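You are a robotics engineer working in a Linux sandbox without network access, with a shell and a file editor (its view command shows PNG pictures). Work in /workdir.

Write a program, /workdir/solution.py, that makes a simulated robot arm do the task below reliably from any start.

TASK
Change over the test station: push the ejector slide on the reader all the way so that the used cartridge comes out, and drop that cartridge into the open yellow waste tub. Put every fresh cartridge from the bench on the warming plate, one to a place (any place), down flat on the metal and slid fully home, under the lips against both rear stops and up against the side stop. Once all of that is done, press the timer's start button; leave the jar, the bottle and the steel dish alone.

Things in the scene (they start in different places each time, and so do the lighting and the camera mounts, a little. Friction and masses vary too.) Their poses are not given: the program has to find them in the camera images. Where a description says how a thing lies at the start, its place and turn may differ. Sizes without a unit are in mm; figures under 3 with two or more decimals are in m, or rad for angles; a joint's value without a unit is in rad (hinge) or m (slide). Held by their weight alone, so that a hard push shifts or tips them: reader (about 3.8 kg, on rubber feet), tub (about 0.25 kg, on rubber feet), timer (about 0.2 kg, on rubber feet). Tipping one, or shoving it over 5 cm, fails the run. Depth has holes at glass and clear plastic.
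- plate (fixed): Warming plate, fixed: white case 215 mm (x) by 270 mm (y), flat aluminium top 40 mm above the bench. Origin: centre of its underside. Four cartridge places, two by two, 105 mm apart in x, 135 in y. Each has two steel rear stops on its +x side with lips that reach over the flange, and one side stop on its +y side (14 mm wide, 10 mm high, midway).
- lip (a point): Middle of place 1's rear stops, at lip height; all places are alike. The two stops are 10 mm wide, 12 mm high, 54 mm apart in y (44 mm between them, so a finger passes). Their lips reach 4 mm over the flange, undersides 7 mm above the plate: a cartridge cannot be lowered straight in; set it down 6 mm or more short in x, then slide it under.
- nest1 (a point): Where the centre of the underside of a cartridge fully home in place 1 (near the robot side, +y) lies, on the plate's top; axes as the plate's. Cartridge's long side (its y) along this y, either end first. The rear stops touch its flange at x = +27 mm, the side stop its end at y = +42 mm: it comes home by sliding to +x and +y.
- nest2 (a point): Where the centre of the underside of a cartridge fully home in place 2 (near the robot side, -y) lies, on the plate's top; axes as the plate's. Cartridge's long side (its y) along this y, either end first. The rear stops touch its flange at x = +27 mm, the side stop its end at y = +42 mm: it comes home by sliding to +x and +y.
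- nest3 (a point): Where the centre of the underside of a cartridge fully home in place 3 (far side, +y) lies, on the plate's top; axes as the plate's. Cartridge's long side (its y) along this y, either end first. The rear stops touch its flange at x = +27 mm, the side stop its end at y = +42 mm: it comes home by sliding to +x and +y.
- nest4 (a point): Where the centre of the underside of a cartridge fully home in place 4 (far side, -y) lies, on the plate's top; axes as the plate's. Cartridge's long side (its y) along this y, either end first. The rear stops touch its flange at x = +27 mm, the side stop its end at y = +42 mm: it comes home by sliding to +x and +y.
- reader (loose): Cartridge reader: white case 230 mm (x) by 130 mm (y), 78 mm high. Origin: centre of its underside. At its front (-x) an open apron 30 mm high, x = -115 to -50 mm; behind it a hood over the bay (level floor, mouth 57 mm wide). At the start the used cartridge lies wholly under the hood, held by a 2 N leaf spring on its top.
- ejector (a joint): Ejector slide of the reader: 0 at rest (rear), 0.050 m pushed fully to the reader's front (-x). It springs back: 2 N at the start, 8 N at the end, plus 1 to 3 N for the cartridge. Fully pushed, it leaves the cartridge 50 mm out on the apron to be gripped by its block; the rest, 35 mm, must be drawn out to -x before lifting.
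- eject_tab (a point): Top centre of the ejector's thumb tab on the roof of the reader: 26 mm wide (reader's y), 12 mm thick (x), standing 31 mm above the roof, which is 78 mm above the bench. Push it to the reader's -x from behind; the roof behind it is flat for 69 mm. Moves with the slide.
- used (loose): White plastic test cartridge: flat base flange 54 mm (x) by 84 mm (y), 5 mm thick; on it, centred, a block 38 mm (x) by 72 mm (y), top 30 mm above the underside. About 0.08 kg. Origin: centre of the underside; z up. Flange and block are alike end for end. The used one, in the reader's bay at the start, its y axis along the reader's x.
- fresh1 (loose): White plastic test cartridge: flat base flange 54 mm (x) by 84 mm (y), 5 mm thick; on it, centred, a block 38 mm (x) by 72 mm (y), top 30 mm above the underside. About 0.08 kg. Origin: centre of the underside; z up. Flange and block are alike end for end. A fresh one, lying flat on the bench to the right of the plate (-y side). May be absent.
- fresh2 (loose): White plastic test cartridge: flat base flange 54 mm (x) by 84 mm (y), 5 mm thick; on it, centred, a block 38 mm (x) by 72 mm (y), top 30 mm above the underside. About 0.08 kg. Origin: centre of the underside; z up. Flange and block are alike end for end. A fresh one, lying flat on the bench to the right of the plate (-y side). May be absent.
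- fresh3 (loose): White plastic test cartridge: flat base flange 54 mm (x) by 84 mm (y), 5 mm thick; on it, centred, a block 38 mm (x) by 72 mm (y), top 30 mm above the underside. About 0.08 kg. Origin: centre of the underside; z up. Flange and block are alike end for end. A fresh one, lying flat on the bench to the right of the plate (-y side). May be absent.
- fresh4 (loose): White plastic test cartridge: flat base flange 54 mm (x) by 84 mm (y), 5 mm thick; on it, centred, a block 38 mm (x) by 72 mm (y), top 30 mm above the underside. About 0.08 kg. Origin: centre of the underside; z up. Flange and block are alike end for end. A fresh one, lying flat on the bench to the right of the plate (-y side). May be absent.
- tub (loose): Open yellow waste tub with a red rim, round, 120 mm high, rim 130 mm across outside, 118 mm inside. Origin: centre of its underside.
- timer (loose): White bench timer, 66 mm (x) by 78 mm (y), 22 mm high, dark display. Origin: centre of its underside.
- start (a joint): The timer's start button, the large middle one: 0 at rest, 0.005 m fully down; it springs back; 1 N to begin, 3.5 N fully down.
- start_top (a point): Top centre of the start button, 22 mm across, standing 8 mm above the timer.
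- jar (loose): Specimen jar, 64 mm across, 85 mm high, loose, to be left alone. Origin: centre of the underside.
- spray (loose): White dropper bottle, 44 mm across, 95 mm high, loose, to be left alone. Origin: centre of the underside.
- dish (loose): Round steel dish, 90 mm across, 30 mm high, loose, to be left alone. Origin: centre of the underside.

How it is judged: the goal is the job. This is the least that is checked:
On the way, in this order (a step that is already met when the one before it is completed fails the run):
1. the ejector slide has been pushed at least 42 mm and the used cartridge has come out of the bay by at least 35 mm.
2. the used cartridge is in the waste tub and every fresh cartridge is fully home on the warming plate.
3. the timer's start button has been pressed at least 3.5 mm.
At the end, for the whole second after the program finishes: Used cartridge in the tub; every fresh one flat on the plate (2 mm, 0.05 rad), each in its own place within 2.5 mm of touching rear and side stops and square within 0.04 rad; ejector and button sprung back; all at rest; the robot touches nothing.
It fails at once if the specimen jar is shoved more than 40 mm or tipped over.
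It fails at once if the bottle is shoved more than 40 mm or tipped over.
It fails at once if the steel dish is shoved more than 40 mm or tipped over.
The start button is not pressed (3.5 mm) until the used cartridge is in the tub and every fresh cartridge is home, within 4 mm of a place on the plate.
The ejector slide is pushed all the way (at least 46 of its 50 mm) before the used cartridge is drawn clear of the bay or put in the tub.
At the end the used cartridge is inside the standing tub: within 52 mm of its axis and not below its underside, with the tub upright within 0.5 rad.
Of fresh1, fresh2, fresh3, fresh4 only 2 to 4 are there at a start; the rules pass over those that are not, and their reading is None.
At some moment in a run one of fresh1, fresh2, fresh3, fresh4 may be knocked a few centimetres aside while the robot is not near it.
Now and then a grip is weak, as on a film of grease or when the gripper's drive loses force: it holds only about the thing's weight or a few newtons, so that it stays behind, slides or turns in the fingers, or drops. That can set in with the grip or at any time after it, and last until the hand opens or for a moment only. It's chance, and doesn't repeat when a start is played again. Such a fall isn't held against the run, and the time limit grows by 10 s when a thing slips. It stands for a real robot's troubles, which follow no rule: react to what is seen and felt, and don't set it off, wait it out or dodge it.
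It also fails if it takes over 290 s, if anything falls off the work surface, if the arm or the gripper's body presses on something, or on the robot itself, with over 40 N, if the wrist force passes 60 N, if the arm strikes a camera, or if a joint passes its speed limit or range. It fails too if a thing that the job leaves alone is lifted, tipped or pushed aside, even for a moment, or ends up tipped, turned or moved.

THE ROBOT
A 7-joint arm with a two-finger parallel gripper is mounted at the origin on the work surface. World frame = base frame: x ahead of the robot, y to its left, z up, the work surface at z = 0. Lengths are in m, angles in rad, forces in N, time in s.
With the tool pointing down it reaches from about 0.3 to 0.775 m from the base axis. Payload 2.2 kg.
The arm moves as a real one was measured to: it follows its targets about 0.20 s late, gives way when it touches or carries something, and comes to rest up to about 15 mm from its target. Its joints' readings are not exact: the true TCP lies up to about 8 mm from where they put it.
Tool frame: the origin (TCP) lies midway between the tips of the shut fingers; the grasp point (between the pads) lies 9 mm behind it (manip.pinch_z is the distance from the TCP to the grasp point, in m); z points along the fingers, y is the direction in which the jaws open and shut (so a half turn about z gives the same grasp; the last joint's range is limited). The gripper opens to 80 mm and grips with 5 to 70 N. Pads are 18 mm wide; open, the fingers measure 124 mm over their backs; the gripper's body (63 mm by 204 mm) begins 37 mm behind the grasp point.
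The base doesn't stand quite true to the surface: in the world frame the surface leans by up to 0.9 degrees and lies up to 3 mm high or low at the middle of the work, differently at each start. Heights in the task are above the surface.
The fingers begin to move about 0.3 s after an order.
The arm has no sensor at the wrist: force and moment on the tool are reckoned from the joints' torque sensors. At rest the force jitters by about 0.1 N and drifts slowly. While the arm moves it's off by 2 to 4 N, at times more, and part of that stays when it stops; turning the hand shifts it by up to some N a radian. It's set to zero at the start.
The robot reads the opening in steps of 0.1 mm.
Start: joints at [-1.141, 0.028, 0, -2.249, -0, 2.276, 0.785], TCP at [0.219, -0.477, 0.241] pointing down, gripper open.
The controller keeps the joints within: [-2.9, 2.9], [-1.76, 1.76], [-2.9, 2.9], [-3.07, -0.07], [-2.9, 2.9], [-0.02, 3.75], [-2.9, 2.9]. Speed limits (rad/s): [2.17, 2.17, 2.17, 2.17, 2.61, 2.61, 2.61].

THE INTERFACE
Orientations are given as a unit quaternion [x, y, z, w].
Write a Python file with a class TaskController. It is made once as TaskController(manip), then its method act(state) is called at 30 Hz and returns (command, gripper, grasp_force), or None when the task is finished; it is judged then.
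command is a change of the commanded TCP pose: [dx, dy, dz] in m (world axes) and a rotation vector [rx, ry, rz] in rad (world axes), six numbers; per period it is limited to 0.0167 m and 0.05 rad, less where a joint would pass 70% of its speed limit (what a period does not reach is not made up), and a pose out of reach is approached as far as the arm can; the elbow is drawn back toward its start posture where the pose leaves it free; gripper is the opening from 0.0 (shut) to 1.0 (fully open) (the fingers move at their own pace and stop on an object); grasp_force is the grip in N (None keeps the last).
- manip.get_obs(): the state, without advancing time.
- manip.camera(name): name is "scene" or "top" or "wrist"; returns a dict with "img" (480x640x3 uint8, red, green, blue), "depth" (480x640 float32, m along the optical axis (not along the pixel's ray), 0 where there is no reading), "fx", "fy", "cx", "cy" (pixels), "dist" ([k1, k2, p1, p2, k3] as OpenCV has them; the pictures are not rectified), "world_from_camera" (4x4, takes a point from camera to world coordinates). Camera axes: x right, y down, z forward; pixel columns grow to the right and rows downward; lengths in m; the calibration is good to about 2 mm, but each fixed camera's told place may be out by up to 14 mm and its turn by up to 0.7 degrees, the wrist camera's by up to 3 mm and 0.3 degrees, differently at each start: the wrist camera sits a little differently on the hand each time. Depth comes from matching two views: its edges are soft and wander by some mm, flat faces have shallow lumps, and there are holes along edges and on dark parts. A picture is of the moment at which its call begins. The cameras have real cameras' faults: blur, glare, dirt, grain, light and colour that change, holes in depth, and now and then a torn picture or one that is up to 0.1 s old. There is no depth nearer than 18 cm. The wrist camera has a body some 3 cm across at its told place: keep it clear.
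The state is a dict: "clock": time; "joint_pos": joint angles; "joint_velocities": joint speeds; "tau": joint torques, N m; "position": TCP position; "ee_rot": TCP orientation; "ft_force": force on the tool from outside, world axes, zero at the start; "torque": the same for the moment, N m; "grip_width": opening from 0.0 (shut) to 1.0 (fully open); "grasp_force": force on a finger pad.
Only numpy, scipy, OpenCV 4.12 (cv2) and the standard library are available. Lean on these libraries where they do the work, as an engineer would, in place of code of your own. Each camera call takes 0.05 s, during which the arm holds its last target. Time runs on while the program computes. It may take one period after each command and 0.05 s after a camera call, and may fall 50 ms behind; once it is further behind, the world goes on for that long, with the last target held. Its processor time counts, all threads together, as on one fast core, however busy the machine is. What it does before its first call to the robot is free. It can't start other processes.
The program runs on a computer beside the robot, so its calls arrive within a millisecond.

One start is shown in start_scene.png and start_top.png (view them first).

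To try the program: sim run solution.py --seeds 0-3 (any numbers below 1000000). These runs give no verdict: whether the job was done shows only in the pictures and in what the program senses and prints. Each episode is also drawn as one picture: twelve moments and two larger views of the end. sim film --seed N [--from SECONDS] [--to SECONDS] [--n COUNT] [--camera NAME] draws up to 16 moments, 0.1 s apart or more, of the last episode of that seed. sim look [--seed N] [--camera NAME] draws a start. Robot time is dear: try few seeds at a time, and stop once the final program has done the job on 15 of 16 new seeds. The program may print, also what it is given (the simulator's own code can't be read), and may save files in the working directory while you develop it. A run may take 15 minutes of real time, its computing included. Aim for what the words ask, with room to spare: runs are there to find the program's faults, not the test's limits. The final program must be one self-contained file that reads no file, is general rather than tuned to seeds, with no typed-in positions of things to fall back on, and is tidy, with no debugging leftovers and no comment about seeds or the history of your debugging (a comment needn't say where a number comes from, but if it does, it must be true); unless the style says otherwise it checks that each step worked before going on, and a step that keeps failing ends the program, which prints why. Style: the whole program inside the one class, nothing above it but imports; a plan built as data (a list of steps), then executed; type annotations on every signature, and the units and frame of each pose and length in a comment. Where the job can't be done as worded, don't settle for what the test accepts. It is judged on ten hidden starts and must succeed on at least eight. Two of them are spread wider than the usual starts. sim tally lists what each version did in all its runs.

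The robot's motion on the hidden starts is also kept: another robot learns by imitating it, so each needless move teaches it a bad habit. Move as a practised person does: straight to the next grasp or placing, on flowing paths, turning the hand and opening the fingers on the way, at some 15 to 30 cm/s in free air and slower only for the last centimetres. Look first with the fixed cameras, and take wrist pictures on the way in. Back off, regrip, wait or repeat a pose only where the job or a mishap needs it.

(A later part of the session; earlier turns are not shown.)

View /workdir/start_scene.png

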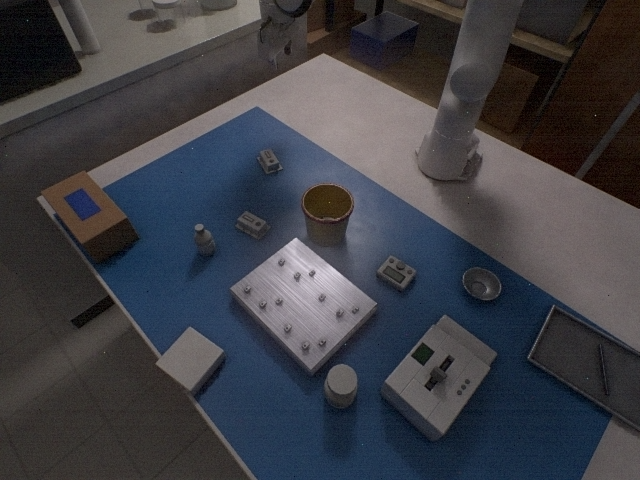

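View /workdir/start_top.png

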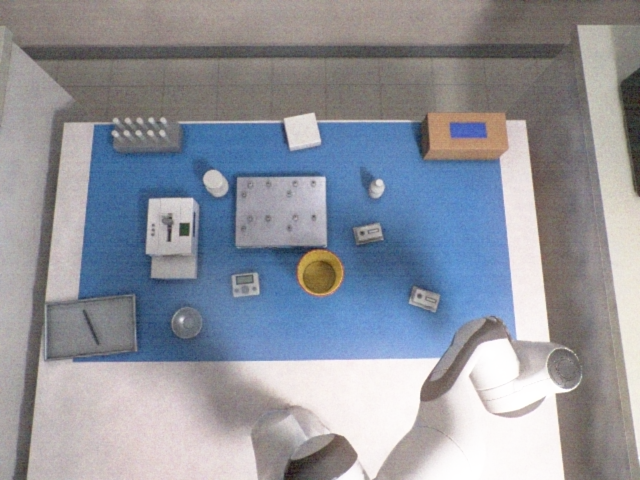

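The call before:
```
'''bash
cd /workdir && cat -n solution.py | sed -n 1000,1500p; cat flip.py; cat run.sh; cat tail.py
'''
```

```text
  1000	        """Frame of the thing on the bench whose face fits the views best."""
  1001	        evidence = self._evidence(views, face.height, 0.007, self.MAP_ORIGIN, self.MAP_SHAPE, self.CELL)
  1002	        scores, yaws = self._match(evidence, face, turns)
  1003	        best = np.unravel_index(scores.argmax(), scores.shape)
  1004	        if scores[best] < 0.45:
  1005	            raise self.Mishap(f"the {what} is not to be seen")
  1006	        return self._frame(*(self.MAP_ORIGIN + self.CELL * np.array(best)), 0, yaws[best]) @ self._frame(-face.x)
  1007	
  1008	    def _find_tub(self, views: Sequence[View]) -> np.ndarray:
  1009	        """Frame of the tub, found as a ring just below the height of its rim."""
  1010	        cell, shape = self.CELL / 2, tuple(2 * n for n in self.MAP_SHAPE)
  1011	        evidence = self._evidence(views, self.TUB_HEIGHT - 0.006, 0.018, self.MAP_ORIGIN, shape, cell)
  1012	        off_rim = abs(np.hypot(*np.mgrid[-45:46, -45:46] * cell) - self.TUB_RADIUS + 0.004)
  1013	        scores = self._score(evidence, off_rim < 0.005, (off_rim > 0.010) & (off_rim < 0.022))
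  1014	        best = np.unravel_index(scores.argmax(), scores.shape)
  1015	        if scores[best] < 0.3:
  1016	            raise self.Mishap("the tub is not to be seen")
  1017	        return self._frame(*(self.MAP_ORIGIN + cell * np.array(best)))
  1018	
  1019	    def _cartridges(self, views: Sequence[View], origin: Sequence[float], shape: Sequence[int]) -> list[np.ndarray]:
  1020	        """Rough frames of the cartridges that lie flat on the bench, in a window of cells from `origin` (m)."""
  1021	        evidence = self._evidence(views, self.BLOCK.height, 0.007, origin, shape, self.CELL)
  1022	        scores, yaws = self._match(evidence, self.BLOCK, np.radians(np.arange(-90, 90, 12)))
  1023	        found = []
  1024	        while scores.max() > 0.6:
  1025	            best = np.unravel_index(scores.argmax(), scores.shape)
  1026	            found.append(self._frame(*(origin + self.CELL * np.array(best)), 0, yaws[best]))
  1027	            cv2.circle(scores, (int(best[1]), int(best[0])), round(0.048 / self.CELL), 0.0, -1)
  1028	        return found
  1029	
  1030	    def _bench_cartridges(self, views: Sequence[View]) -> list[np.ndarray]:
  1031	        """Frames of the cartridges on the bench to the right of the plate's middle."""
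  1032	        found = self._cartridges(views, self.MAP_ORIGIN, (self.MAP_SHAPE[0], self._cells(self.plate[:3, 3])[1]))
  1033	        return [self._refine(views, frame, self.BLOCK) for frame in found
  1034	                if self._in_reach(frame[:2, 3])
  1035	                and all(np.linalg.norm((frame - thing)[:2, 3]) > 0.055 for thing in (self.timer, self.tub))]
  1036	
  1037	    def _trace(self, view: View, frame: np.ndarray, face: Face, reach: float = 0.012) -> Optional[np.ndarray]:
  1038	        """Fits the face's outline to the view, from a guess of the thing's frame good to `reach` (m).
  1039	
  1040	        Returns the better frame, or None if too little of the outline shows to pin it down.
  1041	        """
  1042	        along = np.linspace(-0.42, 0.42, 24)
  1043	        normals = np.repeat([(1, 0), (-1, 0), (0, 1), (0, -1)], len(along), axis=0)
  1044	        spots = (normals / 2 + np.tile(along, 4)[:, None] * normals[:, ::-1]) * (face.length, face.width)
  1045	        # Unknowns: shift in x and y, turn, and a swelling of the whole outline as blurred depth makes it.
  1046	        levers = spots[:, 0] * normals[:, 1] - spots[:, 1] * normals[:, 0]
  1047	        terms = np.column_stack([normals, levers, np.ones(len(spots))])
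  1048	        frame = frame @ self._frame(face.x)
  1049	        top = frame[2, 3] + face.height
  1050	        for span, band in ((reach, reach), (0.010, 0.004), (0.008, 0.002)):
  1051	            steps = np.arange(-span, span, 0.0005)
  1052	            outward = normals @ frame[:2, :2].T
  1053	            edge = spots @ frame[:2, :2].T + frame[:2, 3]
  1054	            # A side turned to the camera is traced part way down; a hidden one along its top edge.
  1055	            facing = np.sum(outward * (view.eye[:2] - edge), axis=1) > 0
  1056	            probes = np.empty((len(edge), len(steps), 3))
  1057	            probes[..., :2] = edge[:, None] + steps[:, None] * outward[:, None]
  1058	            probes[..., 2] = (top - face.drop * facing)[:, None]
  1059	            seen = self._sample(view, probes)
  1060	            on, free = (seen > top - face.drop) & (seen < top + 0.006), seen <= top - face.drop
  1061	            first_free = np.where(free & (on.cumsum(axis=1) > 0), steps, span).min(axis=1)
  1062	            last_on = np.where(on & (steps < first_free[:, None]), steps, -3 * span).max(axis=1)
  1063	            offsets = (first_free + last_on) / 2
  1064	            good = (first_free < span) & (first_free - last_on < 0.005)
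  1065	            kept = good
  1066	            for limit in (band, band / 2, band / 2):
  1067	                if min(np.count_nonzero(kept & (normals[:, axis] != 0)) for axis in (0, 1)) < 5:
  1068	                    return None
  1069	                fit = np.linalg.lstsq(np.vstack([terms[kept], (0, 0, 0, 1)]), np.r_[offsets[kept], 0], rcond=None)[0]
  1070	                kept = good & (abs(offsets - terms @ fit) < max(limit, 0.0015))
  1071	            x, y, turn, swelling = fit
  1072	            frame = frame @ self._frame(x, y, 0, turn)
  1073	        return frame @ self._frame(-face.x) if abs(swelling) < 0.004 else None
  1074	
  1075	    def _refine(self, views: Sequence[View], frame: np.ndarray, face: Face) -> np.ndarray:
  1076	        """The mean of the frames traced in the views; the guess itself if none shows the outline."""
  1077	        traced = [found for view in views if (found := self._trace(view, frame, face)) is not None]
  1078	        mean = np.mean(traced or [frame], axis=0)
  1079	        return self._frame(*mean[:3, 3], self._yaw(mean))
  1080	
  1081	    def _relief(self, view: View, frame: np.ndarray, face: Face) -> np.ndarray:
  1082	        """Seen minus proper height (m) over the face: one row of samples for each of its quarters."""
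  1083	        x, y = np.meshgrid(np.linspace(-0.35, 0.35, 10) * face.length, np.linspace(-0.4, 0.4, 10) * face.width)
  1084	        points = np.stack([x + face.x, y, np.full_like(x, face.height)], axis=-1) @ frame[:3, :3].T + frame[:3, 3]
  1085	        return (self._sample(view, points) - points[..., 2]).reshape(2, 5, 2, 5).swapaxes(1, 2).reshape(4, -1)
  1086	
  1087	    def _register(self, known: np.ndarray, seen: np.ndarray, gate: float = 0.04) -> np.ndarray:
  1088	        """Ties the bench frame to a sighting of a known thing, and returns the thing's new frame.
  1089	
  1090	        A thing seen more than `gate` (m) from its known place has moved, and ties nothing.
  1091	        """
  1092	        offset = (seen - known)[:2, 3]
  1093	        if np.linalg.norm(offset) > gate:
  1094	            return seen
  1095	        self.shift = self.shift + offset
  1096	        self.carrot[:2] -= offset
  1097	        return self._frame(*-offset) @ seen
  1098	
  1099	    def _see_plate(self, view: View) -> Optional[np.ndarray]:
  1100	        """Frame of the plate: from its outline, then made exact by the rear stops nearest the hand."""
  1101	        outline = self._trace(view, self.plate, self.PLATE, reach=0.025)
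  1102	        plate = self.plate if outline is None else outline
  1103	        stops = [(x + dx, y + dy) for x, y in self.PLACES for dx, dy in self.STOPS[:2]]
  1104	        hand = self._within(plate, self._hand())[:2]
  1105	        terms, offsets = [], []
  1106	        for x, y in sorted(stops, key=lambda stop: np.linalg.norm(stop - hand)):
  1107	            stop = plate @ self._frame(x, y, self.PLATE.height)
  1108	            if len(terms) < 10 and (seen := self._trace(view, stop, self.STOP, reach=0.009)) is not None:
  1109	                terms += [(1, 0, -y), (0, 1, x)]
  1110	                offsets += list(self._within(stop, seen[:3, 3])[:2])
  1111	        if len(terms) < 4:
  1112	            return outline
  1113	        terms.append((0, 0, 0.04 if outline is None else 0.2))  # how firmly the turn known so far is kept
  1114	        x, y, turn = least_squares(lambda fit: 1000 * (terms @ fit - np.r_[offsets, 0]), np.zeros(3), loss="soft_l1").x
  1115	        return plate @ self._frame(x, y, 0, turn)
  1116	
  1117	    def _see_ejected(self, view: View) -> Optional[np.ndarray]:
  1118	        """Frame of the used cartridge if it lies a full stroke out; notes where the push left the reader."""
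  1119	        self.reader = self._refine([view], self.reader, self.APRON)
  1120	        used = self._trace(view, self._ejected(), self.BLOCK)
  1121	        if used is None or self._within(self.reader, used[:3, 3])[0] > self.EJECTED_X + 0.003:
  1122	            return None
  1123	        return used
  1124	
  1125	    def _see_cartridge(self, view: View, expected: np.ndarray) -> Optional[np.ndarray]:
  1126	        """Frame of the cartridge nearest to the expected one; notes any neighbour that has moved."""
  1127	        half = 36  # cells
  1128	        found = self._cartridges([view], expected[:2, 3] - half * self.CELL, (2 * half, 2 * half))
  1129	        known, result = [expected] + self.loose, None
  1130	        for frame in found:
  1131	            gaps = [np.linalg.norm((frame - other)[:2, 3]) for other in known]
  1132	            nearest = int(np.argmin(gaps))
  1133	            if nearest == 0 and result is None:
  1134	                flipped = frame[:3, 0] @ expected[:3, 0] < 0
  1135	                result = self._trace(view, frame @ self._frame(yaw=np.pi * flipped), self.BLOCK)
  1136	            elif nearest > 0 and 0.018 < gaps[nearest] < 0.07:
  1137	                self.loose[nearest - 1] = frame
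  1138	        return result
  1139	
  1140	    def _seating(self, view: View, plate: np.ndarray, place: int) -> Optional[tuple[float, float, float, float]]:
  1141	        """How far the cartridge is from home on the plate, given as seen in this view: x, y, z (m), yaw (rad)."""
  1142	        home = plate @ self._frame(*self.PLACES[place], self.PLATE.height)
  1143	        seen = self._trace(view, home, self.BLOCK)
  1144	        if seen is None:
  1145	            return None
  1146	        rise = max((np.nanmedian(quarter) for quarter in self._relief(view, seen, self.BLOCK)
  1147	                    if np.isfinite(quarter).any()), default=0.0)
  1148	        return *self._within(home, seen[:3, 3])[:2], rise, self._yaw(np.linalg.inv(home) @ seen)
  1149	
  1150	    def _gone(self, view: View, cartridge: np.ndarray) -> bool:
  1151	        """Whether the view looks through the place where the upright cartridge's block should be."""
  1152	        return np.mean(self._relief(view, cartridge, self.BLOCK) < -0.018) > 0.2
  1153	
  1154	    def _forget_moved(self, view: View, plate: Optional[np.ndarray], tolerance: float) -> None:
  1155	        """Frees the places whose cartridge is gone, or over `tolerance` (m) from home, on the view's `plate`."""
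  1156	        if plate is None:
  1157	            return
  1158	        for place in list(self.filled):
  1159	            x, y, _, turn = self._seating(view, plate, place) or (0, 0, 0, 0)
  1160	            if (self._gone(view, plate @ self._frame(*self.PLACES[place], self.PLATE.height))
  1161	                    or max(-x, -y, abs(turn) * self.BLOCK.width / 2) > tolerance):
  1162	                self.filled.remove(place)
  1163	                self.whereabouts = self._place(place)[:2, 3]
  1164	
  1165	    def _blocked(self, view: View, plate: np.ndarray, place: int) -> bool:
  1166	        """Whether something stands on the view's `plate` where a cartridge or a finger must go at the place."""
  1167	        spot = plate @ self._frame(*np.add(self.PLACES[place], np.divide(self.SET_DOWN, 2)), self.PLATE.height)
  1168	        x, y = np.meshgrid(np.linspace(-0.050, 0.050, 26), np.linspace(-0.060, 0.060, 31))
  1169	        tops = np.stack([x, y, np.full_like(x, self.BLOCK.height)], axis=-1) @ spot[:3, :3].T + spot[:3, 3]
  1170	        return np.count_nonzero(abs(self._sample(view, tops) - tops[..., 2] - 0.004) < 0.010) > 20
  1171	
  1172	    def _lumps(self, view: View, roughness: float) -> list[np.ndarray]:
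  1173	        """Bench points (m) of each cartridge-sized lump that is not on the map, nearest first.
  1174	
  1175	        Pixels whose neighbours differ in height by over `roughness` (m) are blurred edges, and left out.
  1176	        """
  1177	        filled = np.nan_to_num(view.height, nan=-1)
  1178	        smooth = cv2.morphologyEx(filled, cv2.MORPH_GRADIENT, np.ones((3, 3))) < roughness
  1179	        points = self._points(view, smooth & (filled > 0.010) & (filled < 0.14))
  1180	        known = self._widen(self._obstacles(), 0.008)
  1181	        points = points[self._in_reach(points[:, :2]) & (points[:, 2] > known[self._cells(points)] + 0.010)]
  1182	        marks = np.zeros(self.MAP_SHAPE, np.uint8)
  1183	        marks[self._cells(points)] = 1
  1184	        for operation in (cv2.MORPH_CLOSE, cv2.MORPH_OPEN):
  1185	            marks = cv2.morphologyEx(marks, operation, np.ones((3, 3)))
  1186	        count, labels, stats, _ = cv2.connectedComponentsWithStats(marks)
  1187	        lumps = [points[cv2.dilate((labels == label).astype(np.uint8), np.ones((5, 5)))[self._cells(points)] > 0]
  1188	                 for label in range(1, count) if 40 < stats[label, cv2.CC_STAT_AREA] < 500]
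  1189	        return sorted(lumps, key=lambda lump: np.linalg.norm(lump[:, :2].mean(axis=0) - self.whereabouts))
  1190	
  1191	    def _strays(self, view: View) -> Iterator[np.ndarray]:
  1192	        """Frames of the cartridges that are not on the map, however they lie, nearest first."""
  1193	        for lump in self._lumps(view, 0.007):
  1194	            if (frame := self._fit_cartridge(view, lump[::max(len(lump) // 400, 1)])) is not None:
  1195	                yield frame
  1196	
  1197	    def _see_stray(self, view: View, expected: np.ndarray) -> Optional[np.ndarray]:
  1198	        """Frame of the nearest stray cartridge, the same end first as expected."""
  1199	        frame = next(self._strays(view), None)
  1200	        return None if frame is None else frame @ self._frame(yaw=np.pi * (frame[:3, 0] @ expected[:3, 0] < 0))
  1201	
  1202	    def _fit_cartridge(self, view: View, points: np.ndarray) -> Optional[np.ndarray]:
  1203	        """Frame of the cartridge whose surface holds the bench points (m) and hides nothing the view shows."""
  1204	        boxes = [(np.array([0, 0, face.height / 2]), np.array([face.length, face.width, face.height]) / 2)
  1205	                 for face in (self.BLOCK, self.FLANGE)]
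  1206	        body = self._body_points()
  1207	        middle = boxes[0][0]
  1208	        rounding = 0.006  # of the model's edges (m), which centres it on a face seen alone
< truncated lines 210-298 >
...ods
  1298	        change = (self.GAIN_I * self.PERIOD * np.clip(error, -0.02, 0.02) + self.GAIN_P * (error - self.error)
  1299	                  + self.GAIN_D / self.PERIOD * (drift - self.drift))
  1300	        self.error, self.drift = error, drift
  1301	        for direction, force in self.pushes:
  1302	            speed = np.clip(0.005 * (force - self._resistance(direction)), -0.03, 0.03)
  1303	            change[:3] += direction * (speed * self.PERIOD - direction @ change[:3])
  1304	        self.trim = self.trim + change
  1305	        if not self.in_contact:
  1306	            self.free_trim += 0.02 * (self.trim - self.free_trim)
  1307	        step = reference + self.trim - self.target
  1308	        step /= max(1.0, np.linalg.norm(step[:3]) / 0.0160, np.linalg.norm(step[3:]) / 0.047)
  1309	        turn = self._rotation(self.target + step) * self._rotation(self.target).inv()
  1310	        self.target = self.target + step
  1311	        return np.r_[step[:3], turn.as_rotvec()]
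  1312	
  1313	    def _advance(self) -> None:
  1314	        """Moves the carrot one period along the route."""
  1315	        time_left = self.PERIOD
  1316	        while self.route and time_left > 0:
  1317	            goal, speed = self.route[0]
  1318	            gap = goal - self.carrot
  1319	            needed = max(np.linalg.norm(gap[:3]) / speed, np.linalg.norm(gap[3:] / self.TURN_RATES), 1e-9)
  1320	            self.carrot = self.carrot + gap * min(time_left / needed, 1.0)
  1321	            time_left -= needed
  1322	            if time_left >= 0:
  1323	                self.route.popleft()
  1324	        position = self._world_from_bench(self.level, self.shift) @ np.r_[self.carrot[:3], 1]
  1325	        self.recent.append(np.r_[position[:3], self.carrot[3:] + (self.level[1], -self.level[0], 0)])
  1326	
  1327	    def _go(self, *legs: tuple[np.ndarray, float]) -> None:
  1328	        """Adds legs (pose, speed in m/s) to the route."""
  1329	        self.route.extend(legs)
  1330	
  1331	    def _halt(self) -> None:
  1332	        """Drops the route and any push, and takes the target back to where the hand is."""
  1333	        self._hold_here()
  1334	        self.trim = self.free_trim.copy()
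  1335	
  1336	    def _hold_here(self) -> None:
  1337	        """Makes the hand's present position the one to hold, without moving the target."""
  1338	        here = np.r_[self.track[-1][1][:3], self.history[-1][1][3:]]
  1339	        self.route.clear()
  1340	        self.pushes, self.guide = [], None
  1341	        self.carrot = self._to_bench(here)
  1342	        self.recent.extend([here] * self.SMOOTHING)
  1343	        self.history = deque([(time, here) for time, _ in self.history], maxlen=self.history.maxlen)
  1344	        self.trim, self.error = self.target - here, here - self.track[-1][1]
  1345	
  1346	    def _push(self, pushes: list[tuple[np.ndarray, float]], travel: float = 0.012) -> Script:
  1347	        """Presses along each direction with its force (N). True once the hand stands firm within `travel` (m)."""
  1348	        self._hold_here()
  1349	        self.pushes = pushes
  1350	        start = self._hand()
  1351	
  1352	        def too_far() -> bool:
  1353	            return any((self._hand() - start)[:3] @ direction > travel for direction, _ in pushes)
  1354	
  1355	        firm = yield from self._until(lambda: too_far() or all(
  1356	            self._resistance(direction) > 0.8 * force - 0.5 and abs(self._speed(direction)) < 0.002
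  1357	            for direction, force in pushes), 4.0)
  1358	        return firm and not too_far()
  1359	
  1360	    def _until(self, condition: Callable[[], bool], timeout: Optional[float] = None, guarded: bool = True) -> Script:
  1361	        """Waits for the condition and says whether it came within `timeout` (s).
  1362	
  1363	        Without a timeout the condition must come about, at the latest soon after the route's end.
  1364	        """
  1365	        deadline = self.state["clock"] + (timeout or 2.5)
  1366	        while not condition():
  1367	            if timeout is None and self.route:
  1368	                deadline = self.state["clock"] + 2.5
  1369	            if self.state["clock"] > deadline:
  1370	                if timeout is None:
  1371	                    raise self.Mishap("the hand did not get where it was sent")
  1372	                return False
  1373	            yield
  1374	            if guarded:
  1375	                self._guard()
  1376	        return True
  1377	
  1378	    def _guard(self) -> None:
  1379	        """Raises a mishap if the held cartridge is gone or the hand has run into something."""
  1380	        if self.held is not None and self._slipped():
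  1381	            raise self.Mishap("the cartridge slipped out of the grip")
  1382	        if np.linalg.norm(self.force - self.tare) > (self.JAM_FORCE if self.in_contact else self.BUMP_FORCE):
  1383	            raise self.Mishap("the hand ran into something")
  1384	
  1385	    def _slipped(self) -> bool:
  1386	        """Whether the jaws no longer span the cartridge that they gripped."""
  1387	        return abs(self._width() - self.held.width) > 0.005
  1388	
  1389	    def _carried(self) -> np.ndarray:
  1390	        """Frame of the held cartridge."""
  1391	        return self._matrix(self.carrot) @ np.linalg.inv(self.held.hand)
  1392	
  1393	    def _hand(self) -> np.ndarray:
  1394	        """The hand's measured pose."""
  1395	        return self._to_bench(self.track[-1][1])
  1396	
  1397	    def _width(self) -> float:
  1398	        """The jaws' measured opening (m)."""
  1399	        return self.state["grip_width"] * self.MAX_OPENING
  1400	
  1401	    def _speed(self, direction: np.ndarray) -> float:
  1402	        """The hand's speed (m/s) along a direction, over the last few periods."""
  1403	        (then, before), (now, after) = self.track[0], self.track[-1]
  1404	        return (after - before)[:3] @ direction / (now - then)
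  1405	
  1406	    def _resistance(self, direction: np.ndarray) -> float:
  1407	        """Contact force (N) that opposes the hand along a direction."""
  1408	        return (self.tare - self.force) @ direction
  1409	
  1410	    # ------------------------------------------------------------------ geometry
  1411	
  1412	    @staticmethod
  1413	    def _frame(x: float = 0.0, y: float = 0.0, z: float = 0.0, yaw: float = 0.0) -> np.ndarray:
  1414	        """A shift (m) with a turn about z (rad)."""
  1415	        c, s = np.cos(yaw), np.sin(yaw)
  1416	        return np.array([[c, -s, 0, x], [s, c, 0, y], [0, 0, 1, z], [0, 0, 0, 1]])
  1417	
  1418	    @staticmethod
  1419	    def _pointing_down() -> np.ndarray:
  1420	        """Tool frame with the fingers straight down and the wrist camera on the +x side."""
  1421	        return np.diag([1.0, -1.0, -1.0, 1.0])
  1422	
  1423	    @staticmethod
  1424	    def _leaning(angle: float) -> np.ndarray:
  1425	        """A turn (rad) about y, which for the tool is the jaws' axis."""
  1426	        c, s = np.cos(angle), np.sin(angle)
  1427	        return np.array([[c, 0, s, 0], [0, 1, 0, 0], [-s, 0, c, 0], [0, 0, 0, 1]])
  1428	
  1429	    @staticmethod
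  1430	    def _in_reach(spots: np.ndarray) -> np.ndarray:
  1431	        """Whether each x, y (m) lies ahead of the robot and about within its reach."""
  1432	        radius = np.linalg.norm(spots, axis=-1)
  1433	        return (spots[..., 0] > 0.2) & (abs(spots[..., 1]) < 0.6) & (radius > 0.28) & (radius < 0.8)
  1434	
  1435	    @staticmethod
  1436	    def _yaw(frame: np.ndarray) -> float:
  1437	        return np.arctan2(frame[1, 0], frame[0, 0])
  1438	
  1439	    @staticmethod
  1440	    def _within(frame: np.ndarray, point: np.ndarray) -> np.ndarray:
  1441	        """Position (m) of a point, a pose or an array of points in the frame's own coordinates."""
  1442	        return (point[..., :3] - frame[:3, 3]) @ frame[:3, :3]
  1443	
  1444	    @staticmethod
  1445	    def _rotation(pose: np.ndarray) -> Rotation:
  1446	        """The tool's orientation at a pose, or at each of an array of poses."""
  1447	        return (Rotation.from_rotvec(pose[..., 3:] * (1, 1, 0)) * Rotation.from_rotvec(pose[..., 3:] * (0, 0, 1))
  1448	                * Rotation.from_quat([1, 0, 0, 0]))
  1449	
  1450	    def _matrix(self, pose: np.ndarray) -> np.ndarray:
  1451	        """Tool frame of a pose."""
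  1452	        frame = self._frame(*pose[:3])
  1453	        frame[:3, :3] = self._rotation(pose).as_matrix()
  1454	        return frame
  1455	
  1456	    @staticmethod
  1457	    def _pose(frame: np.ndarray) -> np.ndarray:
  1458	        """Pose of a tool frame, its yaw within the turn that the last joint can make."""
  1459	        up = -frame[:3, 2]
  1460	        tilt = np.array([-up[1], up[0]]) / np.sinc(np.arccos(np.clip(up[2], -1, 1)) / np.pi)
  1461	        yaw = np.arctan2(frame[1, 0] + frame[0, 1], frame[0, 0] - frame[1, 1])
  1462	        middle = np.arctan2(frame[1, 3], frame[0, 3]) + np.pi / 4
  1463	        return np.r_[frame[:3, 3], tilt, middle + (yaw - middle + np.pi) % (2 * np.pi) - np.pi]
  1464	
  1465	    @staticmethod
  1466	    def _world_from_bench(level: np.ndarray, shift: np.ndarray) -> np.ndarray:
  1467	        """Takes bench points to world points (m), for a `level` and `shift` like the attributes so named."""
  1468	        return np.array([[1, 0, 0, shift[0]], [0, 1, 0, shift[1]],
  1469	                         [level[0], level[1], 1, level @ (*shift, 1)], [0, 0, 0, 1]])
  1470	
  1471	    def _to_bench(self, pose: np.ndarray) -> np.ndarray:
  1472	        """A world pose in the bench frame."""
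  1473	        return pose - (*self.shift, self.level @ (*pose[:2], 1), self.level[1], -self.level[0], 0)

# test only: first lay one cartridge on its back, later hide a filled place from the planner
Logged=TaskController
class TaskController(Logged):
    def __init__(s,m):
        super().__init__(m);s.plan[1:3]=[s.Step('flip',s.flip,2)];s.hid=0
    def flip(s):
        for k in range(2):
            while len(s.loose)<s.count: yield from s._search(s._note_fresh)
            c=min(s.loose,key=lambda c:c[2,2]*5+c[1,3]);s.loose=[o for o in s.loose if o is not c];s.whereabouts=c[:2,3]
            c0=c;c=yield from s._approach(s._hover(c,s._best_grip(c)),lambda v:s._see_stray(v,c0),'x')
            s._upright=lambda c:False
            costs=s._pick_costs(s._room(s._obstacles()),c)
            rolls=[(c@g.hand@s._leaning(r)@np.linalg.inv(g.hand),g,q) for g,q in zip(s._grips_for(c),costs) for r in((-1.43,1.43) if k==0 else (-.55,.55))]
            del s._upright
            g,h=s._free_spot([r for r in rolls if r[0][2,2]<c[2,2]-.3])
            yield from s._grasp(c,g);yield from s._set_aside(h)
        s.note('FLIPPED')
    def _load(s,job):
        if len(s.filled)==1 and not s.hid:
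            s.hid=1;p=s.filled.pop();job=job._replace(place=p)
        yield from super()._load(job)
#!/bin/bash
cd /workdir; cat solution.py tail.py ${EXTRA:-} > dev.py
for s in "$@"; do sim run dev.py --seeds $s | grep -v '^1 run'; mv $(ls -t data/run_*.pkl | head -1) data/r$s.pkl; done

import pickle, time, os
Base=TaskController
class TaskController(Base):
    def __init__(s,m):
        class W:
            pinch_z=m.pinch_z
            def camera(_,n):
                t=m.get_obs()['clock'];c=m.camera(n);s.shots.append((n,t,c,s.shift.copy(),s.level.copy()));return c
        s.log=[];s.shots=[];s.ev=[];super().__init__(W())
    def note(s,*a):
        s.ev.append('%.2f '%s.state['clock']+' '.join(str(x) for x in a))
    def act(s,st):
        t=time.process_time()
        try: r=super().act(st)
        except Exception:
            import traceback;print(traceback.format_exc());r=None
        if os.path.exists('/workdir/SNAP'):
            if s.opening==0 and s.in_contact and s.held is None and not getattr(s,'sn',0) and s._width()>.05 and s.guide is None and st['clock']>getattr(s,'t0',1e9)+.2:
                s.manip.camera('wrist');s.sn=1;s.note('SNAP a')
            if s.opening>0: s.t0=st['clock']
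            if s.held is not None and getattr(s,'sn',0): s.manip.camera('wrist');s.sn=0;s.note('SNAP b')
        s.log.append(dict(t=st['clock'],hand=s._hand(),err=s.error.copy(),trim=s.trim.copy(),F=s.force.copy(),tare=s.tare.copy(),w=s._width(),gf=st['grasp_force'],cpu=time.process_time()-t,q=st['joint_pos'],contact=s.in_contact))
        if r is None:
            s.note('end')
            f='/workdir/data/run_%d.pkl'%time.time_ns()
            pickle.dump(dict(log=s.log,shots=[(n,t,dict(c,img=cv2.imencode('.jpg',c['img'])[1],depth=cv2.imencode('.png',(np.minimum(c['depth'],3)*2e4).astype(np.uint16))[1]),a,b) for n,t,c,a,b in s.shots[:130]],ev=s.ev,obj=dict(plate=s.plate,reader=s.reader,tub=s.tub,timer=s.timer,mount=s.mount,fixed_shift=s.fixed_shift,fixtures=s.fixtures,filled=s.filled)),open(f,'wb'))
        return r
    def _register(s,k,seen,gate=.04):
        s.note('register',((seen-k)[:2,3]*1e3).round(1),'dyaw %.1f'%np.degrees(s._yaw(np.linalg.inv(k)@seen)),'tilt',((s.level[:2]-s.slope)*1e3).round(1));return super()._register(k,seen,gate)
    def _trace(s,v,f,face,reach=.012):
        r=super()._trace(v,f,face,reach)
        if s.state['clock']>0.1 and face!=s.STOP:
            nm=[n for n in('PLATE','ROOF','APRON','BLOCK','TIMER') if getattr(s,n)==face][0]
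            if r is None: s.note('  trace',nm,None,'h',(s._hand()[:3]*1e3).round())
            else:
                d=np.linalg.inv(f)@r;s.note('  trace',nm,(d[:2,3]*1e3).round(1),'%.1f'%np.degrees(s._yaw(d)),'z %.1f'%(1e3*v.level@(*r[:2,3],1)),'h',(s._hand()[:3]*1e3).round())
        return r
def wrap(n):
    def f(s,*a,**k):
        s.note('>',n,*([a[1].width,round(a[1].cost,2)] if n=='_grasp' else a if n=='_check_home' else []))
        try: r=yield from getattr(Base,n)(s,*a,**k)
        except Base.Mishap as e: s.note('!!',n,e);raise
        s.note('<',n,(s._hand()[:3]*1e3).round(1),'F',(s.force-s.tare).round(1),'w %.1f'%(s._width()*1e3));return r
    setattr(TaskController,n,f)
for n in '_eject _discard _grasp _touch_down _slide_home _let_go _check_home _start_timer _back_off _search _roll_over _audit _set_aside _push'.split(): wrap(n)

_sl=TaskController._slide_home
def sl(s):
    r=yield from _sl(s)
    c=s._matrix(s._hand())@np.linalg.inv(s.held.hand)
    s.note('SEAT',min((s._within(s._place(p),c[:3,3])*1e3 for p in range(4)),key=np.linalg.norm).round(1));return r
TaskController._slide_home=sl

_sp=TaskController._see_plate
def sp(s,v):
    r=_sp(s,v);s.note('  see_plate',None if r is None else ((np.linalg.inv(s.plate)@r)[:2,3]*1e3).round(1));return r
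TaskController._see_plate=sp

_fc=TaskController._fit_cartridge
def fc(s,v,p):
    r=_fc(s,v,p);s.note('  FIT',len(p),(p.mean(0)*1e3).round(),None if r is None else ((r[:3,3]*1e3).round(1),r[2,:3].round(2),round(np.degrees(s._yaw(r)))));return r
TaskController._fit_cartridge=fc
```

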